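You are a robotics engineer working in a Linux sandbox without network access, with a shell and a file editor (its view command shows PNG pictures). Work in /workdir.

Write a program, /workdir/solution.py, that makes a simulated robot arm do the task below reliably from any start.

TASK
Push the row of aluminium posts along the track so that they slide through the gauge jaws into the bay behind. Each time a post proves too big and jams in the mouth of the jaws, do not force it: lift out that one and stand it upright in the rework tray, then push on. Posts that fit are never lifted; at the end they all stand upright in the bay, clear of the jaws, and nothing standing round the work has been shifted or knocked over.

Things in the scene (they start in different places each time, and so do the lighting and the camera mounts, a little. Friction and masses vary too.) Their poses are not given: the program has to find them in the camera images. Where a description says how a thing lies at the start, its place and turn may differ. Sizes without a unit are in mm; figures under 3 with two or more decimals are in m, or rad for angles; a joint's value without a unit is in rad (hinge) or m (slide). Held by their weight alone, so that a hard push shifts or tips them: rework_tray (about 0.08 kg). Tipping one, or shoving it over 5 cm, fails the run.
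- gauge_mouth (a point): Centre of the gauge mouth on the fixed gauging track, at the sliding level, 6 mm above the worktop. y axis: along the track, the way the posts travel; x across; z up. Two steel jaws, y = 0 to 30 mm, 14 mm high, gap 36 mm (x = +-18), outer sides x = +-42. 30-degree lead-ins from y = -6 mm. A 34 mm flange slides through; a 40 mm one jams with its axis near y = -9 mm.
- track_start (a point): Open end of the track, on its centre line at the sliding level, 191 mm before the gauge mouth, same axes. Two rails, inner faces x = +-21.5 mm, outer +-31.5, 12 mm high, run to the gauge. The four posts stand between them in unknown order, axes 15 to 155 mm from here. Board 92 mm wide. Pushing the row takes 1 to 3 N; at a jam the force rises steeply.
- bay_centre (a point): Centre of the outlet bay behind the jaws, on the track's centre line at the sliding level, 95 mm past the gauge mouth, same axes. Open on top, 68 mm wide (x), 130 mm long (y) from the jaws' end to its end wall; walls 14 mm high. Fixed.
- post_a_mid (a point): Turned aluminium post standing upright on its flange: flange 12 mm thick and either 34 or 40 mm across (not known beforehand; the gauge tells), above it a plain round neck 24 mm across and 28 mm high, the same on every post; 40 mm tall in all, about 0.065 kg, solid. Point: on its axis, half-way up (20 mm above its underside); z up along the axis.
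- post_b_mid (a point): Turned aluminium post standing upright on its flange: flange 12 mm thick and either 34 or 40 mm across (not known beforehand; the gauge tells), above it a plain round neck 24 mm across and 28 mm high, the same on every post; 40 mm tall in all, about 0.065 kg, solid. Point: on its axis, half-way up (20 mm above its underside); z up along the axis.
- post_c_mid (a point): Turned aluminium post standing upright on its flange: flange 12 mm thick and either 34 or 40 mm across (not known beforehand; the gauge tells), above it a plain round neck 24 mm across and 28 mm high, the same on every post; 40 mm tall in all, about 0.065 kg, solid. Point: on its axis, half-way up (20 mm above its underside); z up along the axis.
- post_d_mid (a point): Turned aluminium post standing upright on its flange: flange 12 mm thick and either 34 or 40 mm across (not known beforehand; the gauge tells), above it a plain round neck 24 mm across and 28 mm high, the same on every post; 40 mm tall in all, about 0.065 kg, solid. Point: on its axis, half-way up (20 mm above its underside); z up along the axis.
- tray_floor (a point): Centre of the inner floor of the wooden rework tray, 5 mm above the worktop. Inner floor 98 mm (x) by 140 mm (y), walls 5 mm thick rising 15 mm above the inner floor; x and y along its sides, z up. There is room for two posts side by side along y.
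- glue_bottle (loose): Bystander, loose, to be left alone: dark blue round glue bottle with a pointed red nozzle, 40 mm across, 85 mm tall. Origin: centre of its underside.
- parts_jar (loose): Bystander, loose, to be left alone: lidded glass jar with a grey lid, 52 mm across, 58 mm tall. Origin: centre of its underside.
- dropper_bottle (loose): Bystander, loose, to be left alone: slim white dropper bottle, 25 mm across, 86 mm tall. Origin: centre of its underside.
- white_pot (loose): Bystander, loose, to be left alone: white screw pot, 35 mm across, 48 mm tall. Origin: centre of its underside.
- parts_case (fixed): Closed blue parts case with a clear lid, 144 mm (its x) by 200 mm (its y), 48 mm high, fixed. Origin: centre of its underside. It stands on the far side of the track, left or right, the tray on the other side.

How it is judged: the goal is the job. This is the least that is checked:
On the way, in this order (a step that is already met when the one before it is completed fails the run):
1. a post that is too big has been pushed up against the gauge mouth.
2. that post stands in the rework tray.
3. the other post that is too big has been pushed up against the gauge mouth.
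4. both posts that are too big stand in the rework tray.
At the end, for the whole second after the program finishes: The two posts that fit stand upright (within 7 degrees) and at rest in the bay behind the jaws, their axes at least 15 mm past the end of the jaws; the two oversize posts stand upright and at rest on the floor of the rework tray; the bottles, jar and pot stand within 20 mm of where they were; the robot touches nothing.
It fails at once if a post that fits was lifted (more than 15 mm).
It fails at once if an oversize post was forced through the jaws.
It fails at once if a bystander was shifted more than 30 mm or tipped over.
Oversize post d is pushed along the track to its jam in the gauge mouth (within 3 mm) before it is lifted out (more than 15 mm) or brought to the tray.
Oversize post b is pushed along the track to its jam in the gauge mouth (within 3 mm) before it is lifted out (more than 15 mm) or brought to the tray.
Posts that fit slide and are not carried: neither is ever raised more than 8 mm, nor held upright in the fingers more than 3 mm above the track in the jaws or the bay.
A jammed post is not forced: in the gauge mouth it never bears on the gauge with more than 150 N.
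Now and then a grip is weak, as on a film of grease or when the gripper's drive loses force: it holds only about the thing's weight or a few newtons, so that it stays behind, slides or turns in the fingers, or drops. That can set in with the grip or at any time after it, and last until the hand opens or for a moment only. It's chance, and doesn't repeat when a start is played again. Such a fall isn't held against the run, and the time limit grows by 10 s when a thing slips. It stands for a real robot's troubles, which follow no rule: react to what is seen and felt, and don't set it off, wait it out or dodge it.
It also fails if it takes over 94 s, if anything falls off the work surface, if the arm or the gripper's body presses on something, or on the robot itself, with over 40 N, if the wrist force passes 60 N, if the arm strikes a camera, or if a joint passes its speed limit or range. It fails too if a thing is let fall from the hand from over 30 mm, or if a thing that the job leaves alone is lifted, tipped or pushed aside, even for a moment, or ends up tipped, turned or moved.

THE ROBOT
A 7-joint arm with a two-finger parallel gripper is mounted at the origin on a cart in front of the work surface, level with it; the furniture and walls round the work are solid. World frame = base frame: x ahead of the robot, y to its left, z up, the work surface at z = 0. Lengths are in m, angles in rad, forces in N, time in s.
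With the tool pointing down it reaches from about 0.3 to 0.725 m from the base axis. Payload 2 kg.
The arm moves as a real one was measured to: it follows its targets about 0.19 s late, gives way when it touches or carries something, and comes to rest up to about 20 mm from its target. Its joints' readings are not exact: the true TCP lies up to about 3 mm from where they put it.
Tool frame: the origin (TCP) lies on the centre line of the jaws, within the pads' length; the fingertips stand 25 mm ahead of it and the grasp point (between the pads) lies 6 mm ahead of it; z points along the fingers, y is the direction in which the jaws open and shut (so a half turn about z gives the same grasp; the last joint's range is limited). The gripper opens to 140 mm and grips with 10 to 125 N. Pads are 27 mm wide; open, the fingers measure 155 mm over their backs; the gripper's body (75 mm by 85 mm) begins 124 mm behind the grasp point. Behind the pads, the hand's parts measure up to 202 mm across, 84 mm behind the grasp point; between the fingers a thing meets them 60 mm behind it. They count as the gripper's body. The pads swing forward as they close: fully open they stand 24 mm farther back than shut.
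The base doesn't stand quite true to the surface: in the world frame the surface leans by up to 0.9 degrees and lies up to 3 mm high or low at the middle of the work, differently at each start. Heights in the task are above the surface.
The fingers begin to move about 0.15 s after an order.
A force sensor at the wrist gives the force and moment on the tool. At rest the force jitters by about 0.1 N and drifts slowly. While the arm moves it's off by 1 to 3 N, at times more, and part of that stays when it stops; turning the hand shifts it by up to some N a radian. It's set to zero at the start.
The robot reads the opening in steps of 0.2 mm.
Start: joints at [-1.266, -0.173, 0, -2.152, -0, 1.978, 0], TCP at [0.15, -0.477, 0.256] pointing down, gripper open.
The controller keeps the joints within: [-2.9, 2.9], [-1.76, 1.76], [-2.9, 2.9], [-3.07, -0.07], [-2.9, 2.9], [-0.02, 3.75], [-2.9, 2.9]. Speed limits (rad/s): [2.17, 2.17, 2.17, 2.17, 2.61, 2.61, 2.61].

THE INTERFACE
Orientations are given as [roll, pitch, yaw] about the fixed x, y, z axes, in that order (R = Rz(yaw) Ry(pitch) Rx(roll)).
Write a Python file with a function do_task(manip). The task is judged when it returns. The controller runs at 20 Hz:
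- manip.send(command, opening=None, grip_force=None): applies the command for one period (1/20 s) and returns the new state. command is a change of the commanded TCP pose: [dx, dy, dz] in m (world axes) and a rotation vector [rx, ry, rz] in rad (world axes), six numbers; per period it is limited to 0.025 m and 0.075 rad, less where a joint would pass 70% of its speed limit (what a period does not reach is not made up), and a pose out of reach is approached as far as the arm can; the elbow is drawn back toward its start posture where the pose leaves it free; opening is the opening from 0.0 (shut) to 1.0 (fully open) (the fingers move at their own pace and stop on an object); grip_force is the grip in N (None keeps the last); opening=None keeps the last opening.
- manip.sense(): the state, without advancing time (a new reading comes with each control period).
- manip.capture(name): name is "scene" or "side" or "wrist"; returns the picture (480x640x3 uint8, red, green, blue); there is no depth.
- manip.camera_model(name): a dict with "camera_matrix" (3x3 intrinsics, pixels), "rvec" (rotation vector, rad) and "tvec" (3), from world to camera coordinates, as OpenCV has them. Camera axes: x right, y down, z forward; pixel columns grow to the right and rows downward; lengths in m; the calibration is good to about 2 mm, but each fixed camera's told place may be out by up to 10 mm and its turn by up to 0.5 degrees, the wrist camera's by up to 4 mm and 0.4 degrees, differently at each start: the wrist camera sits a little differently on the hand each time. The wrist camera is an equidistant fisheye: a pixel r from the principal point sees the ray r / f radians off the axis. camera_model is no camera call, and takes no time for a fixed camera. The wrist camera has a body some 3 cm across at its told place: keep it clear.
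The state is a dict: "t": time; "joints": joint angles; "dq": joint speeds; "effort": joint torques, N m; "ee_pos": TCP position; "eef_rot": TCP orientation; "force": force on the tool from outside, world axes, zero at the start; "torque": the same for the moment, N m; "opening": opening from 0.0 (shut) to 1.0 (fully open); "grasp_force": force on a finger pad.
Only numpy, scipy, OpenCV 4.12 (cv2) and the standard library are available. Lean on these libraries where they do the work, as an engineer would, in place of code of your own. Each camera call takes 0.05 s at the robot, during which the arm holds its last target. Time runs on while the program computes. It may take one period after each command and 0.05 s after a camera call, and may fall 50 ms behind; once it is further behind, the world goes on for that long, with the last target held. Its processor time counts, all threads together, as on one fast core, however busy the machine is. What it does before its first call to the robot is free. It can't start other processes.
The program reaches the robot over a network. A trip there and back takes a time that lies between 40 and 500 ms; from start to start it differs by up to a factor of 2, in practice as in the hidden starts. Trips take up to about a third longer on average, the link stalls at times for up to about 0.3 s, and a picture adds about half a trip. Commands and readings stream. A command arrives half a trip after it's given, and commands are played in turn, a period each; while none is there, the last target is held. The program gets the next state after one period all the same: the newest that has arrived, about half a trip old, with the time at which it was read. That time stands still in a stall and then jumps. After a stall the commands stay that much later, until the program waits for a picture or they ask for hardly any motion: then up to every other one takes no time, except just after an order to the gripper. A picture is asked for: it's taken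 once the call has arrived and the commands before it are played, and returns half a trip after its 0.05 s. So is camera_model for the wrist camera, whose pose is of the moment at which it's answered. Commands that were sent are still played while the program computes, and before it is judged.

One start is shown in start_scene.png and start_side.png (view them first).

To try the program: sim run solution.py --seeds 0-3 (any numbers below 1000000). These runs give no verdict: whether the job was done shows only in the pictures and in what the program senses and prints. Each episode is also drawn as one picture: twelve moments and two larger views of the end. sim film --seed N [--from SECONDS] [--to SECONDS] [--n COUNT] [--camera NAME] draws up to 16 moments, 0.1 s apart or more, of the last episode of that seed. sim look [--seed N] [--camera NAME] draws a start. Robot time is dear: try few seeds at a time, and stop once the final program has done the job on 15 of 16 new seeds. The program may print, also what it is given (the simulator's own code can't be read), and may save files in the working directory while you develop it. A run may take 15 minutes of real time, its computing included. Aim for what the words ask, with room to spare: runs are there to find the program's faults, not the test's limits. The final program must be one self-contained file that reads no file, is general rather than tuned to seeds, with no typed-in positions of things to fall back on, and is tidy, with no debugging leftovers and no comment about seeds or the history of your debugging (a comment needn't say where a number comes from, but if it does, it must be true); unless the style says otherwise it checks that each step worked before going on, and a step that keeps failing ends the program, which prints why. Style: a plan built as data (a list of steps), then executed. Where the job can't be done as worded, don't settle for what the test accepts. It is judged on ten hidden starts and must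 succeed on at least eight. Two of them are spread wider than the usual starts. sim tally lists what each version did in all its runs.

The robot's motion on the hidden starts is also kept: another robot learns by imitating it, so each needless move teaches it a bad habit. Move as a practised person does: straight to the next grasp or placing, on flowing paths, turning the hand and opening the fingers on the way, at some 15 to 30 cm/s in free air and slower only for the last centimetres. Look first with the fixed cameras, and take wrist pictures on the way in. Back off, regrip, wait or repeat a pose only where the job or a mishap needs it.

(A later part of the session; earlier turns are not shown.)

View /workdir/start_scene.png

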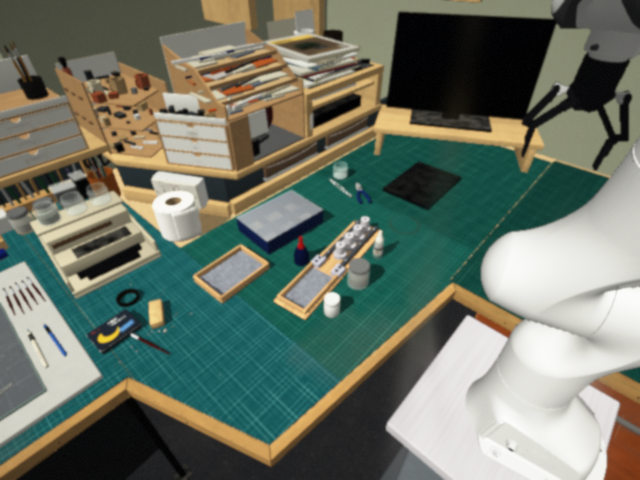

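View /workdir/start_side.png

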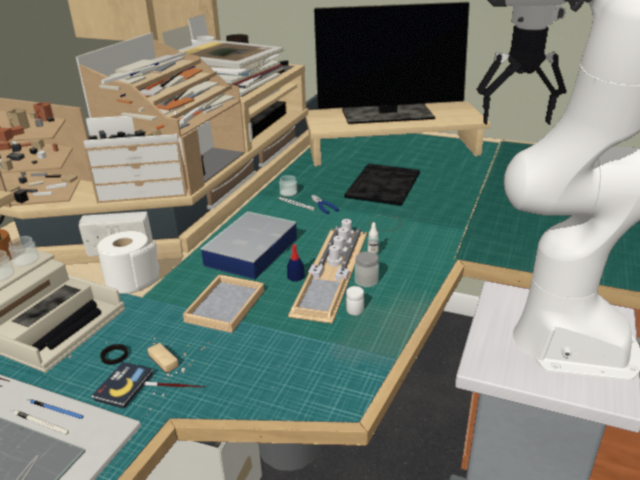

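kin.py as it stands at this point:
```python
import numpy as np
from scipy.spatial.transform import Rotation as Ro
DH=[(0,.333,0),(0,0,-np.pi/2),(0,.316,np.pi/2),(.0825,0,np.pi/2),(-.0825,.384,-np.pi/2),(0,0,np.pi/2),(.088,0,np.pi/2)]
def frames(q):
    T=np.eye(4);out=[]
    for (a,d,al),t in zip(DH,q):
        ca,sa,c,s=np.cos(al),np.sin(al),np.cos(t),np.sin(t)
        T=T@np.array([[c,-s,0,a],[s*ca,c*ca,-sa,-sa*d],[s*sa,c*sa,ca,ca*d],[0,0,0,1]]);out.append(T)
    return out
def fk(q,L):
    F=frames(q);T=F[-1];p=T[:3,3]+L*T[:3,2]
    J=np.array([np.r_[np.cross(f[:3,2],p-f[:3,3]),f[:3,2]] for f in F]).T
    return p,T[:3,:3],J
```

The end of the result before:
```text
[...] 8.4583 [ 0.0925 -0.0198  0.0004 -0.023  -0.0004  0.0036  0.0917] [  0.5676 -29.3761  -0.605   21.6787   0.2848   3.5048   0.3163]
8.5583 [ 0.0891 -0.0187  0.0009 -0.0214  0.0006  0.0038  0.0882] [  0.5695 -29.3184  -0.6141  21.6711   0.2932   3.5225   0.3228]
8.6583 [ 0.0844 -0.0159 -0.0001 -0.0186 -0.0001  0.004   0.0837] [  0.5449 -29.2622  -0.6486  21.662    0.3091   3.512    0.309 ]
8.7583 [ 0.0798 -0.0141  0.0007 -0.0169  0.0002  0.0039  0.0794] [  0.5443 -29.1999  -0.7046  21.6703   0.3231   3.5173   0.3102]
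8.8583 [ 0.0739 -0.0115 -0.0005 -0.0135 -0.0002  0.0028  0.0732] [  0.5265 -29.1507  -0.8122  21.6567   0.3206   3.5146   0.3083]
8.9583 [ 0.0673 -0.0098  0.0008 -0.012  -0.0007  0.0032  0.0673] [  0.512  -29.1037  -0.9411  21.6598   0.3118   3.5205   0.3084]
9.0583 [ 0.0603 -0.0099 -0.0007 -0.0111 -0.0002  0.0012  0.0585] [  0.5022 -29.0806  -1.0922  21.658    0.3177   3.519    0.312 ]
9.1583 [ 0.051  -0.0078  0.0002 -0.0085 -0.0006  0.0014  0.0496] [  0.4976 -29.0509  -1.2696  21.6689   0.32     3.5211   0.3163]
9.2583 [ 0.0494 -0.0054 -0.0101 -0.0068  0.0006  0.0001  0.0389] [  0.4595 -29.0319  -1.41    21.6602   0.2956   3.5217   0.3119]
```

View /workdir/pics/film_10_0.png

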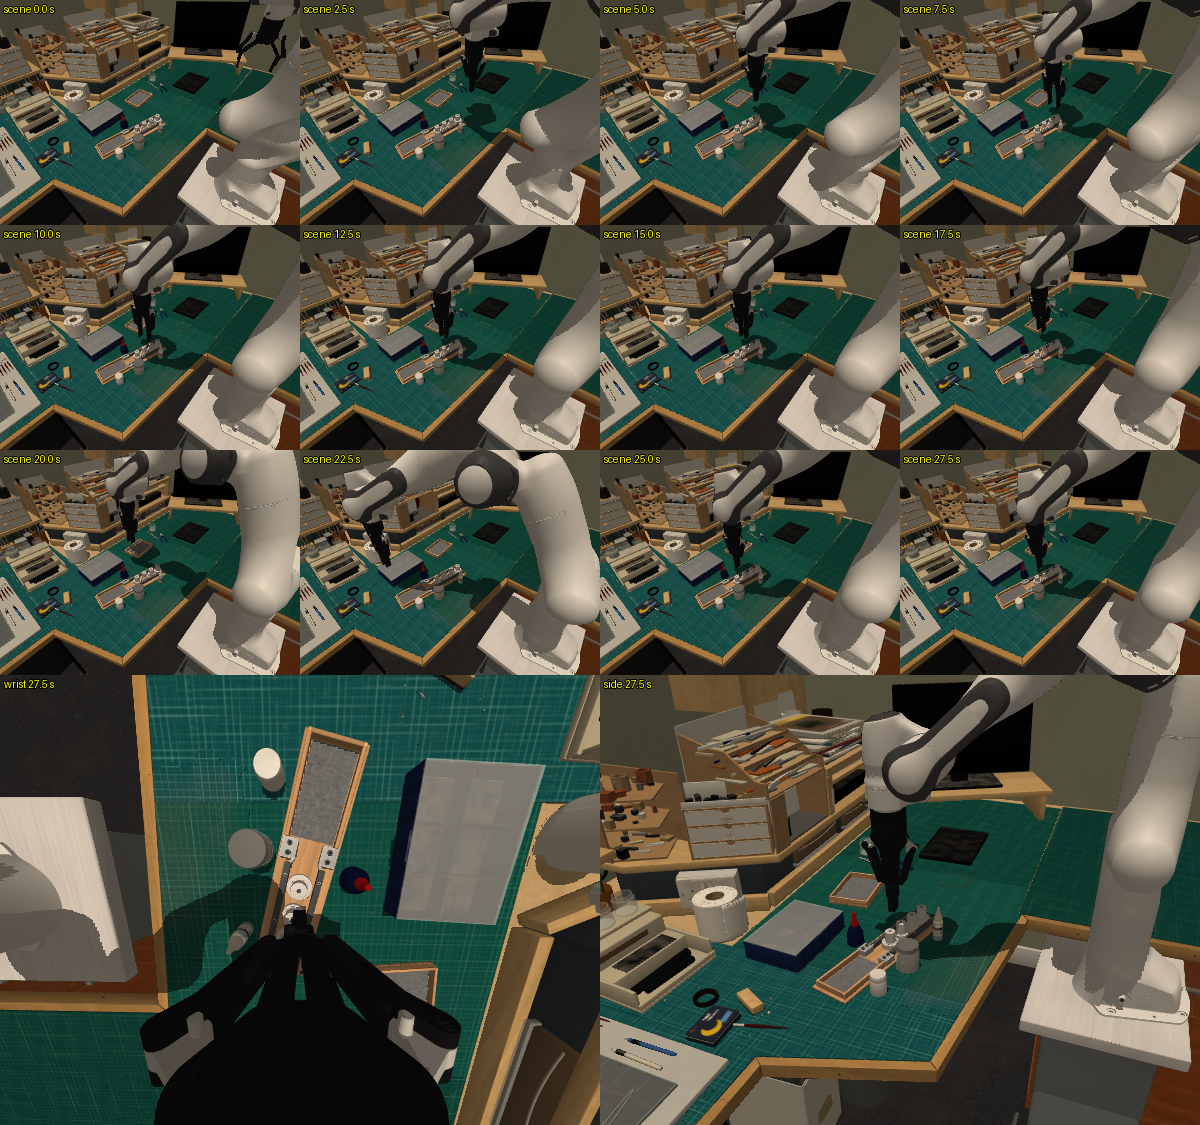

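```bash
cd /workdir; cat > id2.py <<'E'
import pickle,numpy as np,sys
from kin import *
from scipy.optimize import least_squares
np.set_printoptions(precision=3,suppress=True,linewidth=200)
L=0.3259
Q0=np.array([-1.266,-0.173,0,-2.152,0,1.978,0])
def ik(log,al):
    q=Q0.copy();out=[]
    for p,r,op,s in log:
        Rt=Ro.from_rotvec(r).as_matrix()
        for it in range(3):
            P,R,J=fk(q,L);e=np.r_[p-P,Ro.from_matrix(Rt@R.T).as_rotvec()]
            Ji=np.linalg.pinv(J);q=q+Ji@e+(al*(np.eye(7)-Ji@J)@(Q0-q) if it==0 else 0)
        out.append(q)
    return np.array(out)
def greg(q):
    F=frames(q);Y=np.zeros((7,28))
    for i,f in enumerate(F):
        for j in range(i+1):
            z=F[j][:3,2];o=F[j][:3,3]
            Y[j,4*i]=np.cross(z,f[:3,3]-o)[2]
            for k in range(3):Y[j,4*i+1+k]=np.cross(z,f[:3,k])[2]
    return Y
for f in ['data/p1_3127900.pkl','data/p1_3467543.pkl']:
  d=pickle.load(open(f,'rb'));log=d['log']
  t=np.array([l[3]['t'] for l in log]);q=np.array([l[3]['joints'] for l in log]);dq=np.array([l[3]['dq'] for l in log]);tau=np.array([l[3]['effort'] for l in log])
  for al in [0.02,0.05,0.08,0.1,0.15,0.2]:
    qc=ik(log,al);print(al,np.sqrt(((qc[:-5]-q[5:])**2).mean(0)))
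  print((qc-q)[::30])
  print(np.c_[q[:,2],ik(log,0.05)[:,2],ik(log,0.1)[:,2]][::12].T)
E
python id2.py
```

```text
0.02 [0.458 0.041 0.466 0.036 0.104 0.027 0.062]
0.05 [0.448 0.038 0.453 0.036 0.086 0.025 0.052]
0.08 [0.45  0.038 0.453 0.036 0.081 0.025 0.05 ]
0.1 [0.452 0.038 0.454 0.036 0.08  0.025 0.049]
0.15 [0.454 0.037 0.456 0.036 0.078 0.025 0.048]
0.2 [0.455 0.037 0.458 0.036 0.078 0.024 0.048]
[[ 0.    -0.001  0.001 -0.001  0.     0.     0.001]
 [ 0.002 -0.021  0.172 -0.02   0.085  0.043  0.19 ]
 [-0.221 -0.011  0.216  0.015  0.043  0.01  -0.024]
 [-0.304  0.017  0.299 -0.007 -0.004  0.046 -0.019]
 [-0.364 -0.013  0.376 -0.014  0.007  0.026 -0.002]
 [-0.466 -0.043  0.492 -0.029  0.049  0.027 -0.001]
 [-0.553 -0.042  0.556 -0.022  0.063  0.025 -0.034]
 [-0.611 -0.049  0.611 -0.012  0.082 -0.003 -0.049]
 [-0.636 -0.036  0.636 -0.002  0.074 -0.004 -0.043]
 [-0.637 -0.028  0.638  0.004  0.065 -0.004 -0.038]
 [-0.651 -0.035  0.653 -0.012  0.073  0.011 -0.044]
 [-0.354  0.187  0.352  0.244 -0.147 -0.097  0.051]
 [-0.189  0.02   0.221  0.03  -0.109 -0.028  0.054]
 [-0.077  0.075  0.178  0.109 -0.125 -0.057  0.141]
 [-0.11   0.024  0.15   0.034 -0.106 -0.027  0.067]
 [-0.605 -0.151  0.559 -0.196  0.018  0.073 -0.064]]
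[[ 0.     0.03   0.18   0.378  0.484  0.436  0.339  0.271  0.207  0.17   0.143  0.135  0.135  0.135  0.135  0.116  0.093  0.08   0.068  0.058  0.05   0.044  0.039  0.035  0.031  0.028  0.026 -0.011
  -0.036 -0.036 -0.036 -0.009  0.034  0.055  0.055  0.05   0.033  0.002 -0.022 -0.046]
 [ 0.001  0.091  0.313  0.575  0.701  0.681  0.668  0.634  0.577  0.545  0.538  0.558  0.594  0.632  0.655  0.662  0.666  0.669  0.677  0.682  0.685  0.682  0.679  0.677  0.677  0.679  0.679  0.565
   0.364  0.267  0.224  0.231  0.254  0.243  0.219  0.208  0.23   0.316  0.436  0.557]
 [ 0.001  0.091  0.316  0.576  0.688  0.663  0.654  0.606  0.537  0.516  0.52   0.551  0.596  0.64   0.664  0.67   0.671  0.675  0.684  0.687  0.688  0.68   0.676  0.675  0.677  0.68   0.679  0.519
   0.284  0.205  0.189  0.213  0.241  0.224  0.204  0.2    0.241  0.379  0.55   0.668]]
0.02 [0.457 0.039 0.465 0.034 0.104 0.027 0.062]
0.05 [0.447 0.037 0.452 0.034 0.086 0.026 0.052]
0.08 [0.449 0.036 0.453 0.034 0.081 0.025 0.05 ]
0.1 [0.45  0.036 0.454 0.033 0.08  0.025 0.049]
0.15 [0.453 0.036 0.456 0.033 0.078 0.025 0.048]
0.2 [0.454 0.035 0.458 0.033 0.078 0.025 0.048]
[[ 0.    -0.001  0.001 -0.001  0.     0.     0.001]
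 [ 0.012 -0.023  0.181 -0.023  0.089  0.045  0.21 ]
 [-0.218 -0.011  0.212  0.015  0.042  0.01  -0.024]
 [-0.303  0.021  0.296 -0.008 -0.006  0.051 -0.019]
 [-0.363 -0.013  0.376 -0.014  0.007  0.026 -0.002]
 [-0.464 -0.043  0.492 -0.03   0.049  0.027  0.002]
 [-0.554 -0.042  0.556 -0.022  0.063  0.025 -0.034]
 [-0.61  -0.049  0.611 -0.012  0.082 -0.003 -0.049]
 [-0.635 -0.036  0.636 -0.003  0.074 -0.004 -0.043]
 [-0.637 -0.028  0.638  0.004  0.065 -0.004 -0.038]
 [-0.651 -0.035  0.653 -0.012  0.073  0.011 -0.045]
 [-0.357  0.2    0.351  0.262 -0.147 -0.102  0.047]
 [-0.189  0.02   0.221  0.03  -0.109 -0.028  0.054]
 [-0.068  0.079  0.179  0.116 -0.126 -0.06   0.151]
 [-0.11   0.024  0.15   0.034 -0.106 -0.027  0.067]
 [-0.604 -0.152  0.56  -0.194  0.017  0.073 -0.061]]
[[ 0.     0.032  0.174  0.368  0.483  0.44   0.338  0.274  0.208  0.172  0.143  0.135  0.135  0.135  0.135  0.116  0.093  0.081  0.068  0.058  0.05   0.044  0.039  0.035  0.031  0.028  0.026 -0.008
  -0.036 -0.036 -0.036 -0.011  0.031  0.055  0.055  0.05   0.035  0.004 -0.036 -0.045]
 [ 0.001  0.091  0.313  0.575  0.701  0.681  0.668  0.634  0.577  0.545  0.538  0.558  0.594  0.632  0.655  0.662  0.666  0.669  0.677  0.682  0.685  0.682  0.679  0.677  0.677  0.679  0.679  0.565
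   0.364  0.267  0.224  0.231  0.254  0.243  0.219  0.208  0.23   0.316  0.436  0.557]
 [ 0.001  0.091  0.315  0.576  0.688  0.663  0.654  0.606  0.537  0.516  0.52   0.551  0.596  0.64   0.664  0.67   0.671  0.675  0.684  0.687  0.688  0.68   0.676  0.675  0.677  0.68   0.679  0.519
   0.284  0.205  0.189  0.213  0.241  0.224  0.204  0.2    0.241  0.379  0.55   0.668]]
```

```bash
cd /workdir; cat > id2.py <<'E'
import pickle,numpy as np,sys
from kin import *
np.set_printoptions(precision=3,suppress=True,linewidth=200)
L=0.3259
Q0=np.array([-1.266,-0.173,0,-2.152,0,1.978,0])
def ik(log,al,W):
    q=Q0.copy();out=[]
    for p,r,op,s in log:
        Rt=Ro.from_rotvec(r).as_matrix()
        for it in range(3):
            P,R,J=fk(q,L);e=np.r_[p-P,Ro.from_matrix(Rt@R.T).as_rotvec()]
            Ji=np.linalg.pinv(J);q=q+Ji@e+(al*(np.eye(7)-Ji@J)@(W*(Q0-q)) if it==0 else 0)
        out.append(q)
    return np.array(out)
if __name__=='__main__':
 for f in ['data/p1_3127900.pkl']:
  d=pickle.load(open(f,'rb'));log=d['log']
  t=np.array([l[3]['t'] for l in log]);q=np.array([l[3]['joints'] for l in log]);dq=np.array([l[3]['dq'] for l in log]);tau=np.array([l[3]['effort'] for l in log])
  for W in [[0,0,1,0,0,0,0],[0,1,1,1,1,1,0],[0,1,1,1,1,1,1],[0,0,1,0,1,0,0],[0,1,1,1,0,0,0]]:
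   for al in [0.02,0.03,0.04,0.05,0.08,0.1]:
    qc=ik(log,al,np.array(W));print(W,al,np.sqrt(((qc[:-5]-q[5:])**2).mean(0)))
  print(np.c_[t,q[:,2],ik(log,0.05,np.array([0,0,1,0,0,0,0]))[:,2]][::8])
E
python id2.py
```

```text
[0, 0, 1, 0, 0, 0, 0] 0.02 [0.087 0.029 0.088 0.036 0.015 0.024 0.016]
[0, 0, 1, 0, 0, 0, 0] 0.03 [0.026 0.029 0.026 0.036 0.011 0.024 0.018]
[0, 0, 1, 0, 0, 0, 0] 0.04 [0.02  0.029 0.018 0.036 0.011 0.024 0.019]
[0, 0, 1, 0, 0, 0, 0] 0.05 [0.043 0.029 0.04  0.036 0.013 0.024 0.021]
[0, 0, 1, 0, 0, 0, 0] 0.08 [0.084 0.03  0.081 0.036 0.018 0.025 0.025]
[0, 0, 1, 0, 0, 0, 0] 0.1 [0.1   0.03  0.096 0.036 0.021 0.025 0.027]
[0, 1, 1, 1, 1, 1, 0] 0.02 [0.078 0.029 0.08  0.036 0.013 0.024 0.016]
[0, 1, 1, 1, 1, 1, 0] 0.03 [0.017 0.029 0.018 0.036 0.01  0.024 0.018]
[0, 1, 1, 1, 1, 1, 0] 0.04 [0.025 0.029 0.023 0.036 0.012 0.024 0.02 ]
[0, 1, 1, 1, 1, 1, 0] 0.05 [0.049 0.029 0.047 0.036 0.014 0.025 0.022]
[0, 1, 1, 1, 1, 1, 0] 0.08 [0.091 0.03  0.087 0.036 0.02  0.025 0.026]
[0, 1, 1, 1, 1, 1, 0] 0.1 [0.106 0.03  0.102 0.036 0.022 0.025 0.028]
[0, 1, 1, 1, 1, 1, 1] 0.02 [0.175 0.029 0.182 0.036 0.043 0.024 0.025]
[0, 1, 1, 1, 1, 1, 1] 0.03 [0.144 0.028 0.157 0.036 0.056 0.024 0.033]
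[0, 1, 1, 1, 1, 1, 1] 0.04 [0.133 0.029 0.151 0.036 0.064 0.025 0.038]
[0, 1, 1, 1, 1, 1, 1] 0.05 [0.131 0.029 0.151 0.036 0.07  0.025 0.041]
[0, 1, 1, 1, 1, 1, 1] 0.08 [0.134 0.03  0.157 0.036 0.078 0.025 0.046]
[0, 1, 1, 1, 1, 1, 1] 0.1 [0.137 0.03  0.161 0.036 0.081 0.026 0.048]
[0, 0, 1, 0, 1, 0, 0] 0.02 [0.079 0.029 0.08  0.036 0.013 0.024 0.016]
[0, 0, 1, 0, 1, 0, 0] 0.03 [0.018 0.029 0.019 0.036 0.01  0.024 0.018]
[0, 0, 1, 0, 1, 0, 0] 0.04 [0.025 0.029 0.022 0.036 0.012 0.024 0.02 ]
[0, 0, 1, 0, 1, 0, 0] 0.05 [0.049 0.029 0.046 0.036 0.014 0.025 0.022]
[0, 0, 1, 0, 1, 0, 0] 0.08 [0.09  0.03  0.086 0.036 0.019 0.025 0.025]
[0, 0, 1, 0, 1, 0, 0] 0.1 [0.105 0.03  0.101 0.036 0.022 0.025 0.027]
[0, 1, 1, 1, 0, 0, 0] 0.02 [0.085 0.029 0.087 0.036 0.014 0.024 0.016]
[0, 1, 1, 1, 0, 0, 0] 0.03 [0.024 0.029 0.025 0.036 0.011 0.024 0.018]
[0, 1, 1, 1, 0, 0, 0] 0.04 [0.021 0.029 0.018 0.036 0.012 0.024 0.019]
[0, 1, 1, 1, 0, 0, 0] 0.05 [0.044 0.029 0.041 0.036 0.013 0.024 0.021]
[0, 1, 1, 1, 0, 0, 0] 0.08 [0.086 0.03  0.082 0.036 0.019 0.025 0.025]
[0, 1, 1, 1, 0, 0, 0] 0.1 [0.102 0.03  0.098 0.036 0.021 0.025 0.027]
[[ 0.458  0.     0.001]
 [ 0.858  0.008  0.042]
 [ 1.258  0.068  0.136]
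 [ 1.658  0.18   0.264]
 [ 2.058  0.314  0.389]
 [ 2.458  0.431  0.458]
 [ 2.858  0.484  0.436]
 [ 3.258  0.467  0.362]
 [ 3.658  0.407  0.3  ]
 [ 4.275  0.339  0.246]
 [ 4.675  0.3    0.186]
 [ 5.075  0.244  0.139]
 [ 5.475  0.207  0.113]
 [ 5.875  0.181  0.092]
 [ 6.458  0.154  0.076]
 [ 6.858  0.143  0.07 ]
 [ 7.258  0.136  0.071]
 [ 7.658  0.135  0.076]
 [ 8.058  0.135  0.081]
 [ 8.458  0.135  0.084]
 [ 8.858  0.135  0.082]
 [ 9.258  0.135  0.073]
 [ 9.658  0.122  0.06 ]
 [10.058  0.109  0.049]
 [10.675  0.093  0.04 ]
 [11.075  0.085  0.033]
 [11.475  0.076  0.027]
 [11.875  0.068  0.022]
 [12.275  0.061  0.018]
 [12.675  0.055  0.015]
 [13.075  0.05   0.012]
 [13.475  0.046  0.01 ]
 [13.875  0.042  0.008]
 [14.275  0.039  0.007]
 [14.675  0.036  0.006]
 [15.075  0.033  0.004]
 [15.475  0.031  0.003]
 [15.875  0.029  0.003]
 [16.275  0.027  0.002]
 [16.883  0.026 -0.001]
 [17.283  0.01  -0.023]
 [17.683 -0.025 -0.038]
 [18.083 -0.036 -0.038]
 [18.483 -0.036 -0.032]
 [18.883 -0.036 -0.026]
 [19.475 -0.036 -0.021]
 [19.875 -0.026 -0.004]
 [20.275  0.005  0.024]
 [20.675  0.034  0.048]
 [21.075  0.052  0.059]
 [21.475  0.056  0.054]
 [21.875  0.055  0.045]
 [22.15   0.054  0.037]
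 [23.008  0.049  0.03 ]
 [23.408  0.033  0.018]
 [23.808  0.012 -0.001]
 [24.058 -0.001 -0.026]
 [24.608 -0.022 -0.043]
 [25.008 -0.044 -0.038]
 [25.408 -0.046 -0.031]]
```

```bash
cd /workdir; cat > id3.py <<'E'
from id2 import *
def greg(q):
    F=frames(q);Y=np.zeros((7,28))
    for i,f in enumerate(F):
        for j in range(i+1):
            z=F[j][:3,2];o=F[j][:3,3]
            Y[j,4*i]=np.cross(z,f[:3,3]-o)[2]
            for k in range(3):Y[j,4*i+1+k]=np.cross(z,f[:3,k])[2]
    return Y
for f in ['data/p1_3127900.pkl','data/p1_3467543.pkl']:
  d=pickle.load(open(f,'rb'));log=d['log']
  t=np.array([l[3]['t'] for l in log]);q=np.array([l[3]['joints'] for l in log]);dq=np.array([l[3]['dq'] for l in log]);tau=np.array([l[3]['effort'] for l in log])
  G=[greg(x) for x in q];Js=[fk(x,0.107)[2] for x in q]
  ok=np.array([k>6 and abs(t[k]-t[k-6]-0.3)<0.02 for k in range(len(t))])
  best=None
  for W in [[0,0,1,0,0,0,0],[0,1,1,1,1,1,0],[0,0,1,0,1,0,0]]:
   for al in [0.03,0.033,0.036,0.04]:
    qc=ik(log,al,np.array(W))
    for dl in [0.5,1,1.5,2,2.5,3]:
      k=np.arange(len(t));qd=np.array([np.interp(k-dl,k,qc[:,j]) for j in range(7)]).T
      A=[];b=[]
      for i in np.where(ok)[0]:
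        e=qd[i]-q[i];J=Js[i]
        A.append(np.c_[np.diag(e),-np.diag(dq[i]),J[:3].T@J[:3]@e,J[3:].T@J[3:]@e,-J[:3].T@J[:3]@dq[i],-J[3:].T@J[3:]@dq[i],G[i],np.eye(7)]);b.append(tau[i])
      A=np.vstack(A);b=np.concatenate(b);x=np.linalg.lstsq(A,b,rcond=1e-9)[0];r=(A@x-b).reshape(-1,7)
      if best is None or r.std()<best[0]:best=(r.std(),W,al,dl,r.std(0),x[:18],x[-7:])
  print(*best,sep='\n')
E
python id3.py
```

```text
0.22729876292266618
[0, 0, 1, 0, 1, 0, 0]
0.04
1.5
[0.283 0.294 0.258 0.322 0.083 0.105 0.082]
[ 33.004  30.422  24.218  16.468  35.665  25.317  11.193   9.046   6.893   6.973   4.539   7.075   3.82    2.588 184.922  11.489  16.09    0.389]
[ -0.406  41.004  -0.418 -39.712   0.227 -29.262   0.021]
0.14819822614286146
[0, 0, 1, 0, 1, 0, 0]
0.04
2.5
[0.248 0.091 0.244 0.112 0.066 0.043 0.075]
[ 33.427  30.687  28.42   21.707  35.889  23.598  10.194   8.811   7.156   7.861   5.605   6.948   2.825   2.316 321.784  17.008  29.885   0.608]
[ -0.159  44.603  -0.094 -45.856   0.187 -30.698   0.011]
```

```bash
cd /workdir; cat > armsim.py <<'E'
import numpy as np
from kin import *
KQ=np.array([40,30,50,25,35,25,10.]);KD=np.array([4,6,5,5,3,2,1.]);KX=np.array([400,400,400,15,15,15.]);KXD=np.array([37,37,37,2,2,2.])
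MS=[4.97,0.647,3.23,3.59,1.23,1.67,0.735+1.3]
CS=[(0.004,0.002,-0.05),(-0.003,-0.029,0.003),(0.0275,0.039,-0.0665),(-0.053,0.104,0.027),(-0.012,0.041,-0.038),(0.06,-0.014,-0.01),(0,0,0.14)]
IS=[0.01,0.02,0.03,0.025,0.025,0.004,0.01]
def mats(q):
    F=frames(q);Z=np.array([f[:3,2] for f in F]);O=np.array([f[:3,3] for f in F]);M=np.zeros((7,7))
    for i,f in enumerate(F):
        c=f[:3,:3]@CS[i]+f[:3,3];Jv=np.cross(Z[:i+1],c-O[:i+1])
        M[:i+1,:i+1]+=MS[i]*Jv@Jv.T+IS[i]*Z[:i+1]@Z[:i+1].T
    J=np.c_[np.cross(Z,O[-1]+0.107*Z[-1]-O),Z].T
    return M,J
def step(q,v,qd,M,K,D,F,b,dt,ext=0,sw=6):
    A=M/dt+D+K*dt; r=M@v/dt+K@(qd-q)+b+ext
    v=v.copy()
    for it in range(sw):
        for j in range(7):
            x=r[j]-A[j]@v+A[j,j]*v[j]
            v[j]=(x-min(max(x,-F[j]),F[j]))/A[j,j]
    return q+v*dt,v
E
cat > id4.py <<'E'
from id2 import *
from armsim import *
from scipy.optimize import least_squares
f=sys.argv[1]
d=pickle.load(open(f,'rb'));log=d['log']
t=np.array([l[3]['t'] for l in log]);q=np.array([l[3]['joints'] for l in log]);pe=np.array([l[3]['ee_pos'] for l in log])
k=np.arange(len(t));tp=np.maximum.accumulate(t-0.05*k)+0.05*k
dt=0.025;T=np.arange(t[0],t[-1],dt)
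qi=np.array([np.interp(T,t,q[:,j]) for j in range(7)]).T
MJ=[mats(x) for x in qi];Jt=[fk(x,L)[2] for x in q]
cache={}
def sim(x):
    F=x[:7];b=x[7:14];dl,al,arm,kx,kxd,kr=x[14:20];visc=x[20:27]
    if al not in cache: cache[al]=ik(log,al,np.array([0,0,1,0,1,0,0]))
    qc=cache[al]
    tt=np.c_[tp+dl-0.05,tp+dl-1e-6].ravel();qq=np.stack([np.vstack([qc[:1],qc[:-1]]),qc],1).reshape(-1,7)
    qd=np.array([np.interp(T+dt,tt,qq[:,j]) for j in range(7)]).T
    a=q[0].copy();v=np.zeros(7);out=[]
    for i in range(len(T)):
        M,J=MJ[i];out.append(a)
        a,v=step(a,v,qd[i],M+arm*np.eye(7),np.diag(KQ)+J.T*(KX*[kx,kx,kx,kr,kr,kr])@J,np.diag(KD+visc)+J.T*KXD*kxd@J,F,b,dt,sw=4)
    out=np.array(out);return np.array([np.interp(t,T,out[:,j]) for j in range(7)]).T
def res(x):
    e=sim(x)-q;c=np.array([J[:3]@a for J,a in zip(Jt,e)])
    return np.r_[e.ravel()*300,c.ravel()*1000]
x0=np.r_[0.5,1,1,.4,.25,.25,.3,np.zeros(7),0.1,0.036,0.1,1,1,1,np.zeros(7)]+1e-3
r=least_squares(res,x0,loss='soft_l1',f_scale=0.5,diff_step=None,x_scale=np.r_[np.ones(14)*.2,.02,.005,.1,.2,.2,.2,np.ones(7)],max_nfev=14)
x=r.x;print('F',x[:7],'\nb',x[7:14],'\n',x[14:20],'\nvisc',x[20:])
e=sim(x)-q;c=np.array([J[:3]@a for J,a in zip(Jt,e)]);print(e.std(0)*1e3,c.std(0)*1e3,np.median(abs(c),0)*1e3)
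E
export OMP_NUM_THREADS=1; (python id4.py data/p1_3127900.pkl >a.txt &  python id4.py data/p1_3467543.pkl >b.txt; wait); cat a.txt b.txt
```

```text
F [0.89  1.094 0.874 0.686 0.648 0.718 0.282] 
b [-0.13   0.634 -0.108 -0.503 -0.148 -0.218  0.01 ] 
 [0.133 0.037 0.078 0.944 1.002 0.813] 
visc [ 0.635 -0.25   0.087  0.863  0.447  0.484  0.512]
[ 2.92   9.133  2.717 10.951  1.786  2.567  4.27 ] [3.1   2.637 0.806] [0.478 0.32  0.482]
F [0.909 0.999 0.966 0.824 0.882 0.705 0.29 ] 
b [-0.19   0.963 -0.229 -0.791 -0.357 -0.309  0.01 ] 
 [0.16  0.037 0.069 1.106 1.013 0.946] 
visc [1.487 0.571 0.662 0.603 0.678 0.146 0.581]
[1.752 1.553 2.37  1.328 0.794 1.054 2.646] [0.94  1.296 0.457] [0.181 0.171 0.123]
```

```bash
cd /workdir; cat > v4.py <<'E'
import pickle,cv2,numpy as np,glob
ims=[]
for f in ['data/p1_3127900.pkl','data/p1_3467543.pkl']:
    d=pickle.load(open(f,'rb'))
    for i in (0,2):
        im=d['pics'][i][0][:,:,::-1]
        ims.append(cv2.resize(im[0:360,240:420],None,fx=3,fy=3,interpolation=cv2.INTER_CUBIC))
cv2.imwrite('w.png',np.hstack(ims))
ims=[]
for f in sorted(glob.glob('data/start*')):
    im=pickle.load(open(f,'rb'))['wrist'][:,:,::-1]
    ims.append(cv2.resize(np.hstack([im[255:365,140:220],im[255:365,430:510]]),None,fx=3,fy=3,interpolation=cv2.INTER_NEAREST))
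cv2.imwrite('w2.png',np.vstack([np.hstack(ims[:4]),np.hstack(ims[4:8])]))
E
python v4.py
```

View /workdir/w.png

View /workdir/w2.png

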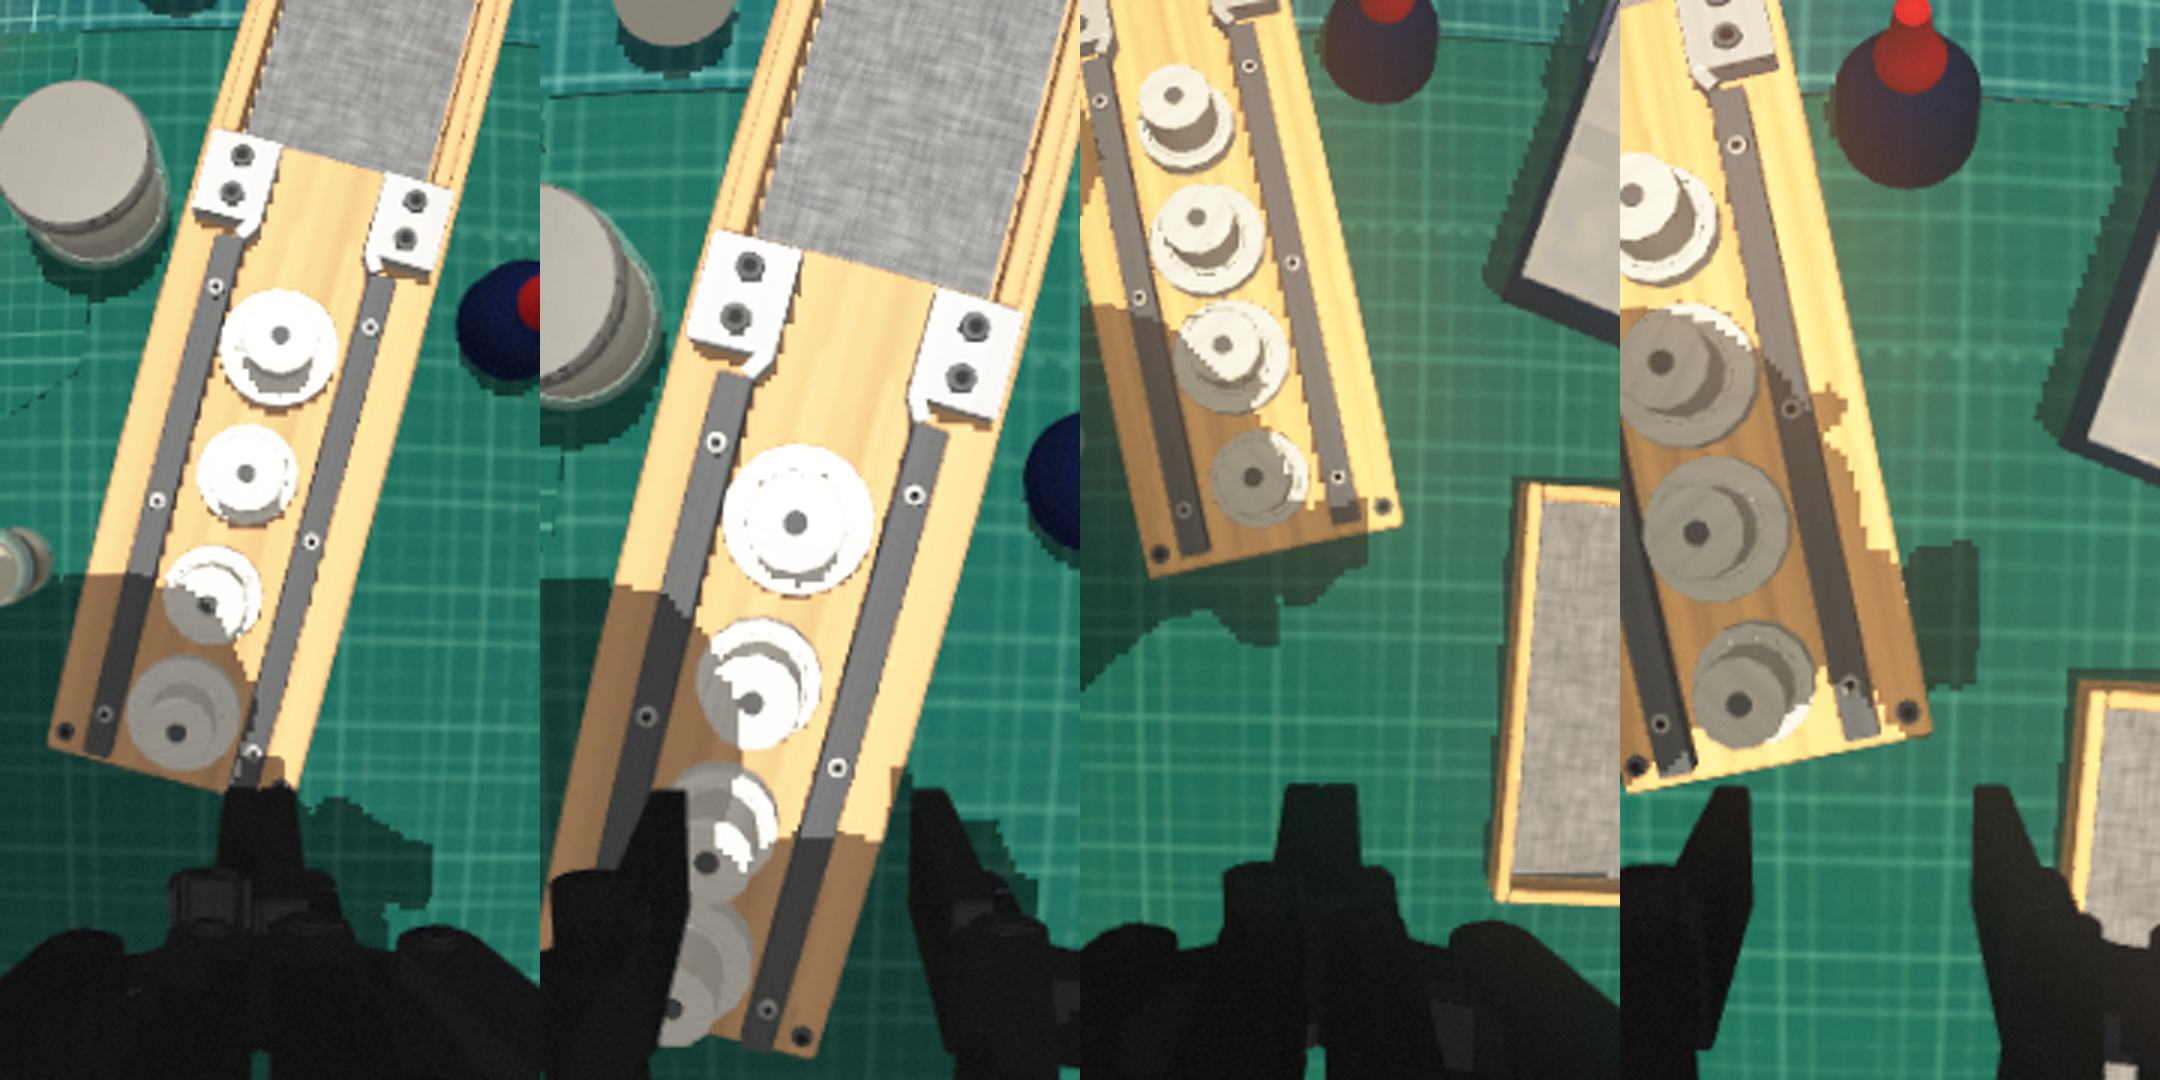

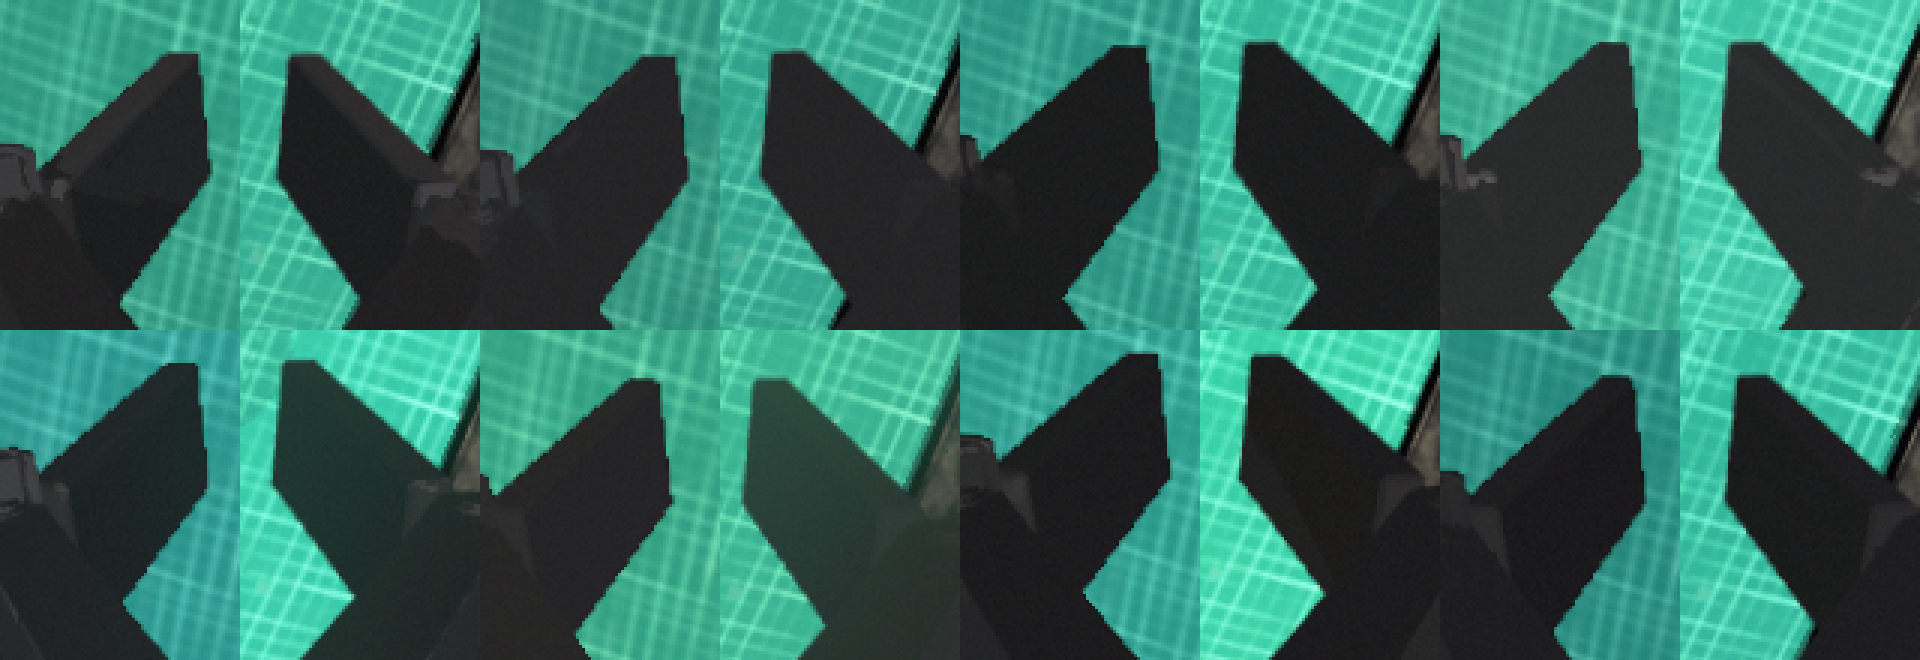

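```bash
cd /workdir; cat > vis.py <<'E'
import cv2, numpy as np
from scipy.ndimage import map_coordinates
from scipy.optimize import least_squares
from scipy.spatial.transform import Rotation

def pose(R=np.eye(3), p=(0,0,0)):
    T=np.eye(4);T[:3,:3]=R;T[:3,3]=p;return T
def apply(T,P): return np.asarray(P)@T[:3,:3].T+T[:3,3]
def nudge(x): return pose(cv2.Rodrigues(np.asarray(x[3:6],float))[0],x[:3])
def flat(x,y,z,yaw): return nudge([x,y,z,0,0,yaw])
def tool_pose(s): return pose(Rotation.from_euler('xyz',s['eef_rot']).as_matrix(),s['ee_pos'])
class View:
    def __init__(s,image,K,T,fisheye): s.image,s.K,s.T,s.fisheye=image,K,T,fisheye
    def project(s,P,T=None):
        T=s.T if T is None else T
        c=(np.asarray(P)-T[:3,3])@T[:3,:3]
        if s.fisheye:
            r=np.hypot(c[...,0],c[...,1])+1e-12;k=np.arctan2(r,c[...,2])/r
        else: k=1/c[...,2]
        return c[...,:2]*k[...,None]*s.K[0,0]+s.K[:2,2]
    def on_plane(s,px,F,z):
        d=(np.asarray(px)-s.K[:2,2])/s.K[0,0];r=np.hypot(d[...,0],d[...,1])+1e-12
        ray=np.concatenate([d,(r/np.tan(r) if s.fisheye else r*0+1)[...,None]],-1)
        T=np.linalg.inv(F)@s.T;ray=ray@T[:3,:3].T
        return T[:3,3]+ray*((z-T[2,3])/ray[...,2])[...,None]
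    def rectify(s,F,xs,ys,z):
        X,Y=np.meshgrid(xs,ys);uv=s.project(apply(F,np.stack([X,Y,X*0+z],-1))).astype('f')
        return cv2.remap(s.image,uv[...,0],uv[...,1],cv2.INTER_LINEAR)
def told(m): return np.linalg.inv(pose(cv2.Rodrigues(np.asarray(m['rvec'],float))[0],m['tvec']))
E
cat > he.py <<'E'
from vis import *
import pickle,glob
np.set_printoptions(precision=2,suppress=True,linewidth=200)
def model(g):
    yi,zt,w,t0,t1=g
    P=[];D=[];I=[]
    for s in (-1,1):
        for a,b,n in [((-w,yi+1.5,zt),(-w,yi+5,zt),4),((-w+3,yi,zt),(w-3,yi,zt),12),((w,yi,zt-4),(w,yi,zt-40),12),((-w,yi+t0,zt-3),(-w,yi+t1,zt-28),12)]:
            a=np.array(a)*[1,s,1];b=np.array(b)*[1,s,1]
            for u in np.linspace(0,1,n): P.append(a+(b-a)*u);D.append(b-a);I.append((0,s*yi,zt-15))
    return np.array(P)/1e3,np.array(D)/1e6,np.array(I)/1e3
def measure(v,P,D,I,reach):
    uv=v.project(P);t=v.project(P+D)-uv;n=np.c_[t[:,1],-t[:,0]];n/=np.linalg.norm(n,axis=1)[:,None]
    n*=np.sign(((uv-v.project(I))*n).sum(1))[:,None]
    o=np.arange(-reach,reach+.01,.25);S=uv[:,None]+o[:,None]*n[:,None]
    pr=map_coordinates(v.image[...,1].astype('f'),[S[...,1],S[...,0]],order=1)
    lo=pr.min(1,keepdims=True);hi=np.median(pr[:,-6:],1,keepdims=True)
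    f=np.clip((pr-lo)/np.maximum(hi-lo,1)*2-.5,0,1)
    return uv+n*(reach+.125-f.sum(1)*.25)[:,None],n
g=[70,1,13.5,7,7]
data=[]
for f in sorted(glob.glob('data/start*')):
    d=pickle.load(open(f,'rb'));M=np.linalg.inv(tool_pose(d['s']))@told(d['wrist_m'])
    v=View(d['wrist'],d['wrist_m']['camera_matrix'],M,True);P,D,I=model(g);x=np.zeros(6)
    for reach in (12,5,3):
        e,n=measure(v,P,D,I,reach)
        fun=lambda x:np.r_[((v.project(P,M@nudge(x))-e)*n).sum(1)/.4,x[:3]/.002,x[3:]/.003]
        r=least_squares(fun,x,loss='soft_l1',x_scale=1e-3);x=r.x;v.T=M@nudge(x)
    tip=apply(np.linalg.inv(v.T),[0,0,.025]);print(x*1e3,(apply(M,tip)-[0,0,.025])*1e3,r.fun[:-6].std()*.4)
    data.append((v,M,e,n,x))
def fun(z):
    P,D,I=model(z[:5]);out=[]
    for i,(v,M,e,n,x) in enumerate(data):
        x=z[5+6*i:11+6*i]/1e3;out+=[((v.project(P,M@nudge(x))-e)*n).sum(1)/.4,x[:3]/.002,x[3:]/.003]
    return np.concatenate(out)
r=least_squares(fun,np.r_[g,np.concatenate([d[4]*1e3 for d in data])],loss='soft_l1');print(r.x[:5]);print(r.x[5:].reshape(-1,6));print(r.fun.reshape(8,-1).mean(0)*.4,r.fun.std()*.4)
E
python he.py
```

```text
[-1.02 -0.58 -1.14 10.05 -2.2  -2.36] [ 3.08 -1.48  0.22] 0.4591473925142613
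[-1.36  0.58  0.52 15.34 -0.26  4.95] [ 2.74 -1.53 -1.53] 0.4592638806413115
[ 0.46  1.63  1.02 11.27 -0.58  4.02] [ 0.71  0.23 -1.46] 0.4891900201370559
[-0.71  1.25  1.88  7.55  0.49  0.61] [ 0.04 -0.61 -2.12] 0.4750164371027998
[-0.68  2.57 -2.49  4.97  0.21  3.41] [-0.83 -0.7   2.64] 0.4453060866121883
[ 1.68 -0.19  0.29  7.14  1.88  1.05] [ 1.72  2.1  -0.86] 0.4205832436156355
[-1.46  4.58 -0.56  7.06 -1.27 -2.45] [-2.76 -1.71  1.07] 0.4860001623082297
[-1.88  0.52  2.95  7.01  0.26  0.78] [ 0.39 -1.83 -3.27] 0.4636912067543089
[69.94  0.09 12.99  6.6   6.67]
[[-0.71 -1.88 -1.41  0.29 -3.51 -2.54]
 [-1.52 -1.24  0.38  2.73  0.48  4.91]
 [ 0.73  0.39  0.76  1.54 -1.73  3.82]
 [-0.97  0.45  1.52  0.07  1.58  0.78]
 [-0.62  2.11 -2.95 -0.6  -0.    3.66]
 [ 1.61 -1.09 -0.12 -0.53  2.17  1.62]
 [-1.42  3.83 -0.95 -0.09 -1.41 -2.53]
 [-1.99 -0.3   2.52 -0.33  0.75  1.31]]
[-0.02 -0.   -0.01 -0.02  0.02  0.05  0.07  0.03 -0.1  -0.09 -0.11  0.03  0.09  0.03  0.01 -0.01 -0.06 -0.14  0.12 -0.19  0.    0.01 -0.08  0.03 -0.01  0.04 -0.15  0.19 -0.03 -0.01  0.01 -0.   -0.03
 -0.01  0.   -0.01  0.01 -0.02 -0.04 -0.06  0.03 -0.01 -0.01 -0.01  0.19 -0.2  -0.02  0.01  0.13 -0.1  -0.21 -0.04  0.08  0.08  0.    0.08 -0.02  0.02 -0.05  0.02  0.03  0.08  0.04 -0.04  0.1  -0.06
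  0.14 -0.06 -0.15  0.07  0.16 -0.04 -0.02  0.11  0.07  0.03  0.01 -0.1   0.03  0.06 -0.12  0.06 -0.01  0.05 -0.03  0.18] 0.1996656082658288
```

```bash
cd /workdir; cat >> vis.py <<'E'

WOOD,GREY,MAT=1.0,0.0,-1.0
TRACK_PAINT=[(56,-207,181,MAT),(46,-197,171,WOOD),(34,30,160,GREY),(42,0,30,GREY),(32,-191,0,GREY),(21,-30,30,WOOD)]
TRAY_PAINT=[(66,-87,87,MAT),(56,-77,77,WOOD),(48,-69,69,GREY)]
def woodiness(image):
    f=cv2.GaussianBlur(image.astype('f'),(0,0),0.6)
    return np.clip((f[...,0]-f[...,2])/(f.sum(-1)+30)/0.15,-1,1)
def paint(shape,res):
    w,y0,y1,_=shape[0]
    xs=np.arange(-w+.5,w)/1e3;ys=np.arange(y0+.5,y1)/1e3
    X,Y=np.meshgrid(xs*1e3,ys*1e3);T=np.zeros(X.shape,'f')
    for w,a,b,c in shape: T[(abs(X)<w)&(Y>a)&(Y<b)]=c
    k=round(res*1e3);T=cv2.blur(T,(k,k))
    return T[k//2::k,k//2::k].copy(),np.array([xs[k//2],ys[k//2]])
def match(views,shape,centre,reach,yaws,res):
    T,o=paint(shape,res);best=(np.inf,)
    xs=o[0]-reach+res*np.arange(T.shape[1]+round(2*reach/res));ys=o[1]-reach+res*np.arange(T.shape[0]+round(2*reach/res))
    for yaw in yaws:
        F=flat(*centre,0,yaw);im=sum(v.rectify(F,xs,ys,0.014) for v in views)/len(views)
        c,_,at,_=cv2.minMaxLoc(cv2.matchTemplate(im,T,cv2.TM_SQDIFF))
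        if c/T.size<best[0]: best=(c/T.size,apply(F,[at[0]*res-reach,at[1]*res-reach,0])[:2],yaw)
    return best
def locate(views,shape,span):
    c,p,yaw=match(views,shape,(0.55,0),0.3,np.arange(-span/2,span/2,np.radians(6)),0.005)
    fits=[match([v],shape,p,0.02,yaw+np.radians(np.arange(-6,6.1,1)),0.002) for v in views]
    return c,fits
E
cat > co.py <<'E'
from vis import *
import pickle,glob,time
ims=[]
for f in sorted(glob.glob('data/start*')):
    d=pickle.load(open(f,'rb'));t=time.process_time()
    vs=[View(woodiness(d[n]),d[n+'_m']['camera_matrix'],told(d[n+'_m']),False) for n in ('scene','side')]
    for sh,sp in ((TRACK_PAINT,2*np.pi),(TRAY_PAINT,np.pi)):
        c,fits=locate(vs,sh,sp);print(f[-11:],'%.2f'%c,[('%.2f'%a,(b*1e3).round(),round(np.degrees(y))) for a,b,y in fits],time.process_time()-t)
    ims.append(sum(v.rectify(np.eye(4),np.arange(.25,.85,.002),np.arange(-.4,.4,.002),.014) for v in vs)*60+128)
cv2.imwrite('w.png',np.vstack([np.hstack(ims[:4]),np.hstack(ims[4:])]))
E
python co.py
```

View /workdir/w.png

```text
3102124.pkl 0.35 [('0.45', array([496.,  58.]), 166), ('0.39', array([512.,  66.]), 167)] 0.20025219500000013
3102124.pkl 0.27 [('0.32', array([715., 133.]), -3), ('0.31', array([728., 112.]), -3)] 0.27826475500000003
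3127900.pkl 0.35 [('0.38', array([477.,  64.]), -16), ('0.36', array([473.,  88.]), -15)] 0.19472066999999993
3127900.pkl 0.27 [('0.33', array([701.,  91.]), -4), ('0.31', array([691.,  86.]), -4)] 0.2772956529999999
3157464.pkl 0.32 [('0.35', array([425.,  19.]), -9), ('0.33', array([439.,  27.]), -8)] 0.20283386599999997
3157464.pkl 0.29 [('0.35', array([684., 179.]), -19), ('0.33', array([693., 156.]), -19)] 0.289075443
3211143.pkl 0.32 [('0.39', array([478., -33.]), -178), ('0.33', array([482., -35.]), -178)] 0.1941345889999999
3211143.pkl 0.24 [('0.29', array([708., -14.]), 82), ('0.33', array([715.,  -9.]), 81)] 0.27403960100000013
3301707.pkl 0.32 [('0.41', array([485., -50.]), -13), ('0.37', array([482., -35.]), -12)] 0.18492584200000017
3301707.pkl 0.32 [('0.40', array([702., 139.]), 17), ('0.36', array([694., 124.]), 17)] 0.2675197950000001
3467543.pkl 0.23 [('0.28', array([405., 153.]), 13), ('0.18', array([400., 156.]), 13)] 0.1982216320000001
3467543.pkl 0.24 [('0.31', array([639.,  63.]), 72), ('0.36', array([644.,  73.]), 72)] 0.279884665
3471367.pkl 0.28 [('0.37', array([480., -37.]), -7), ('0.32', array([473., -28.]), -7)] 0.20993067099999996
3471367.pkl 0.33 [('0.42', array([ 694., -146.]), -20), ('0.36', array([ 679., -164.]), -21)] 0.28560719899999976
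3531359.pkl 0.28 [('0.30', array([436.,   8.]), -4), ('0.29', array([427.,  15.]), -4)] 0.19238720799999998
3531359.pkl 0.33 [('0.40', array([720., -92.]), 16), ('0.36', array([ 709., -118.]), 16)] 0.26588711399999987
[ WARN:0@2.594] global loadsave.cpp:1063 imwrite_ Unsupported depth image for selected encoder is fallbacked to CV_8U.
```

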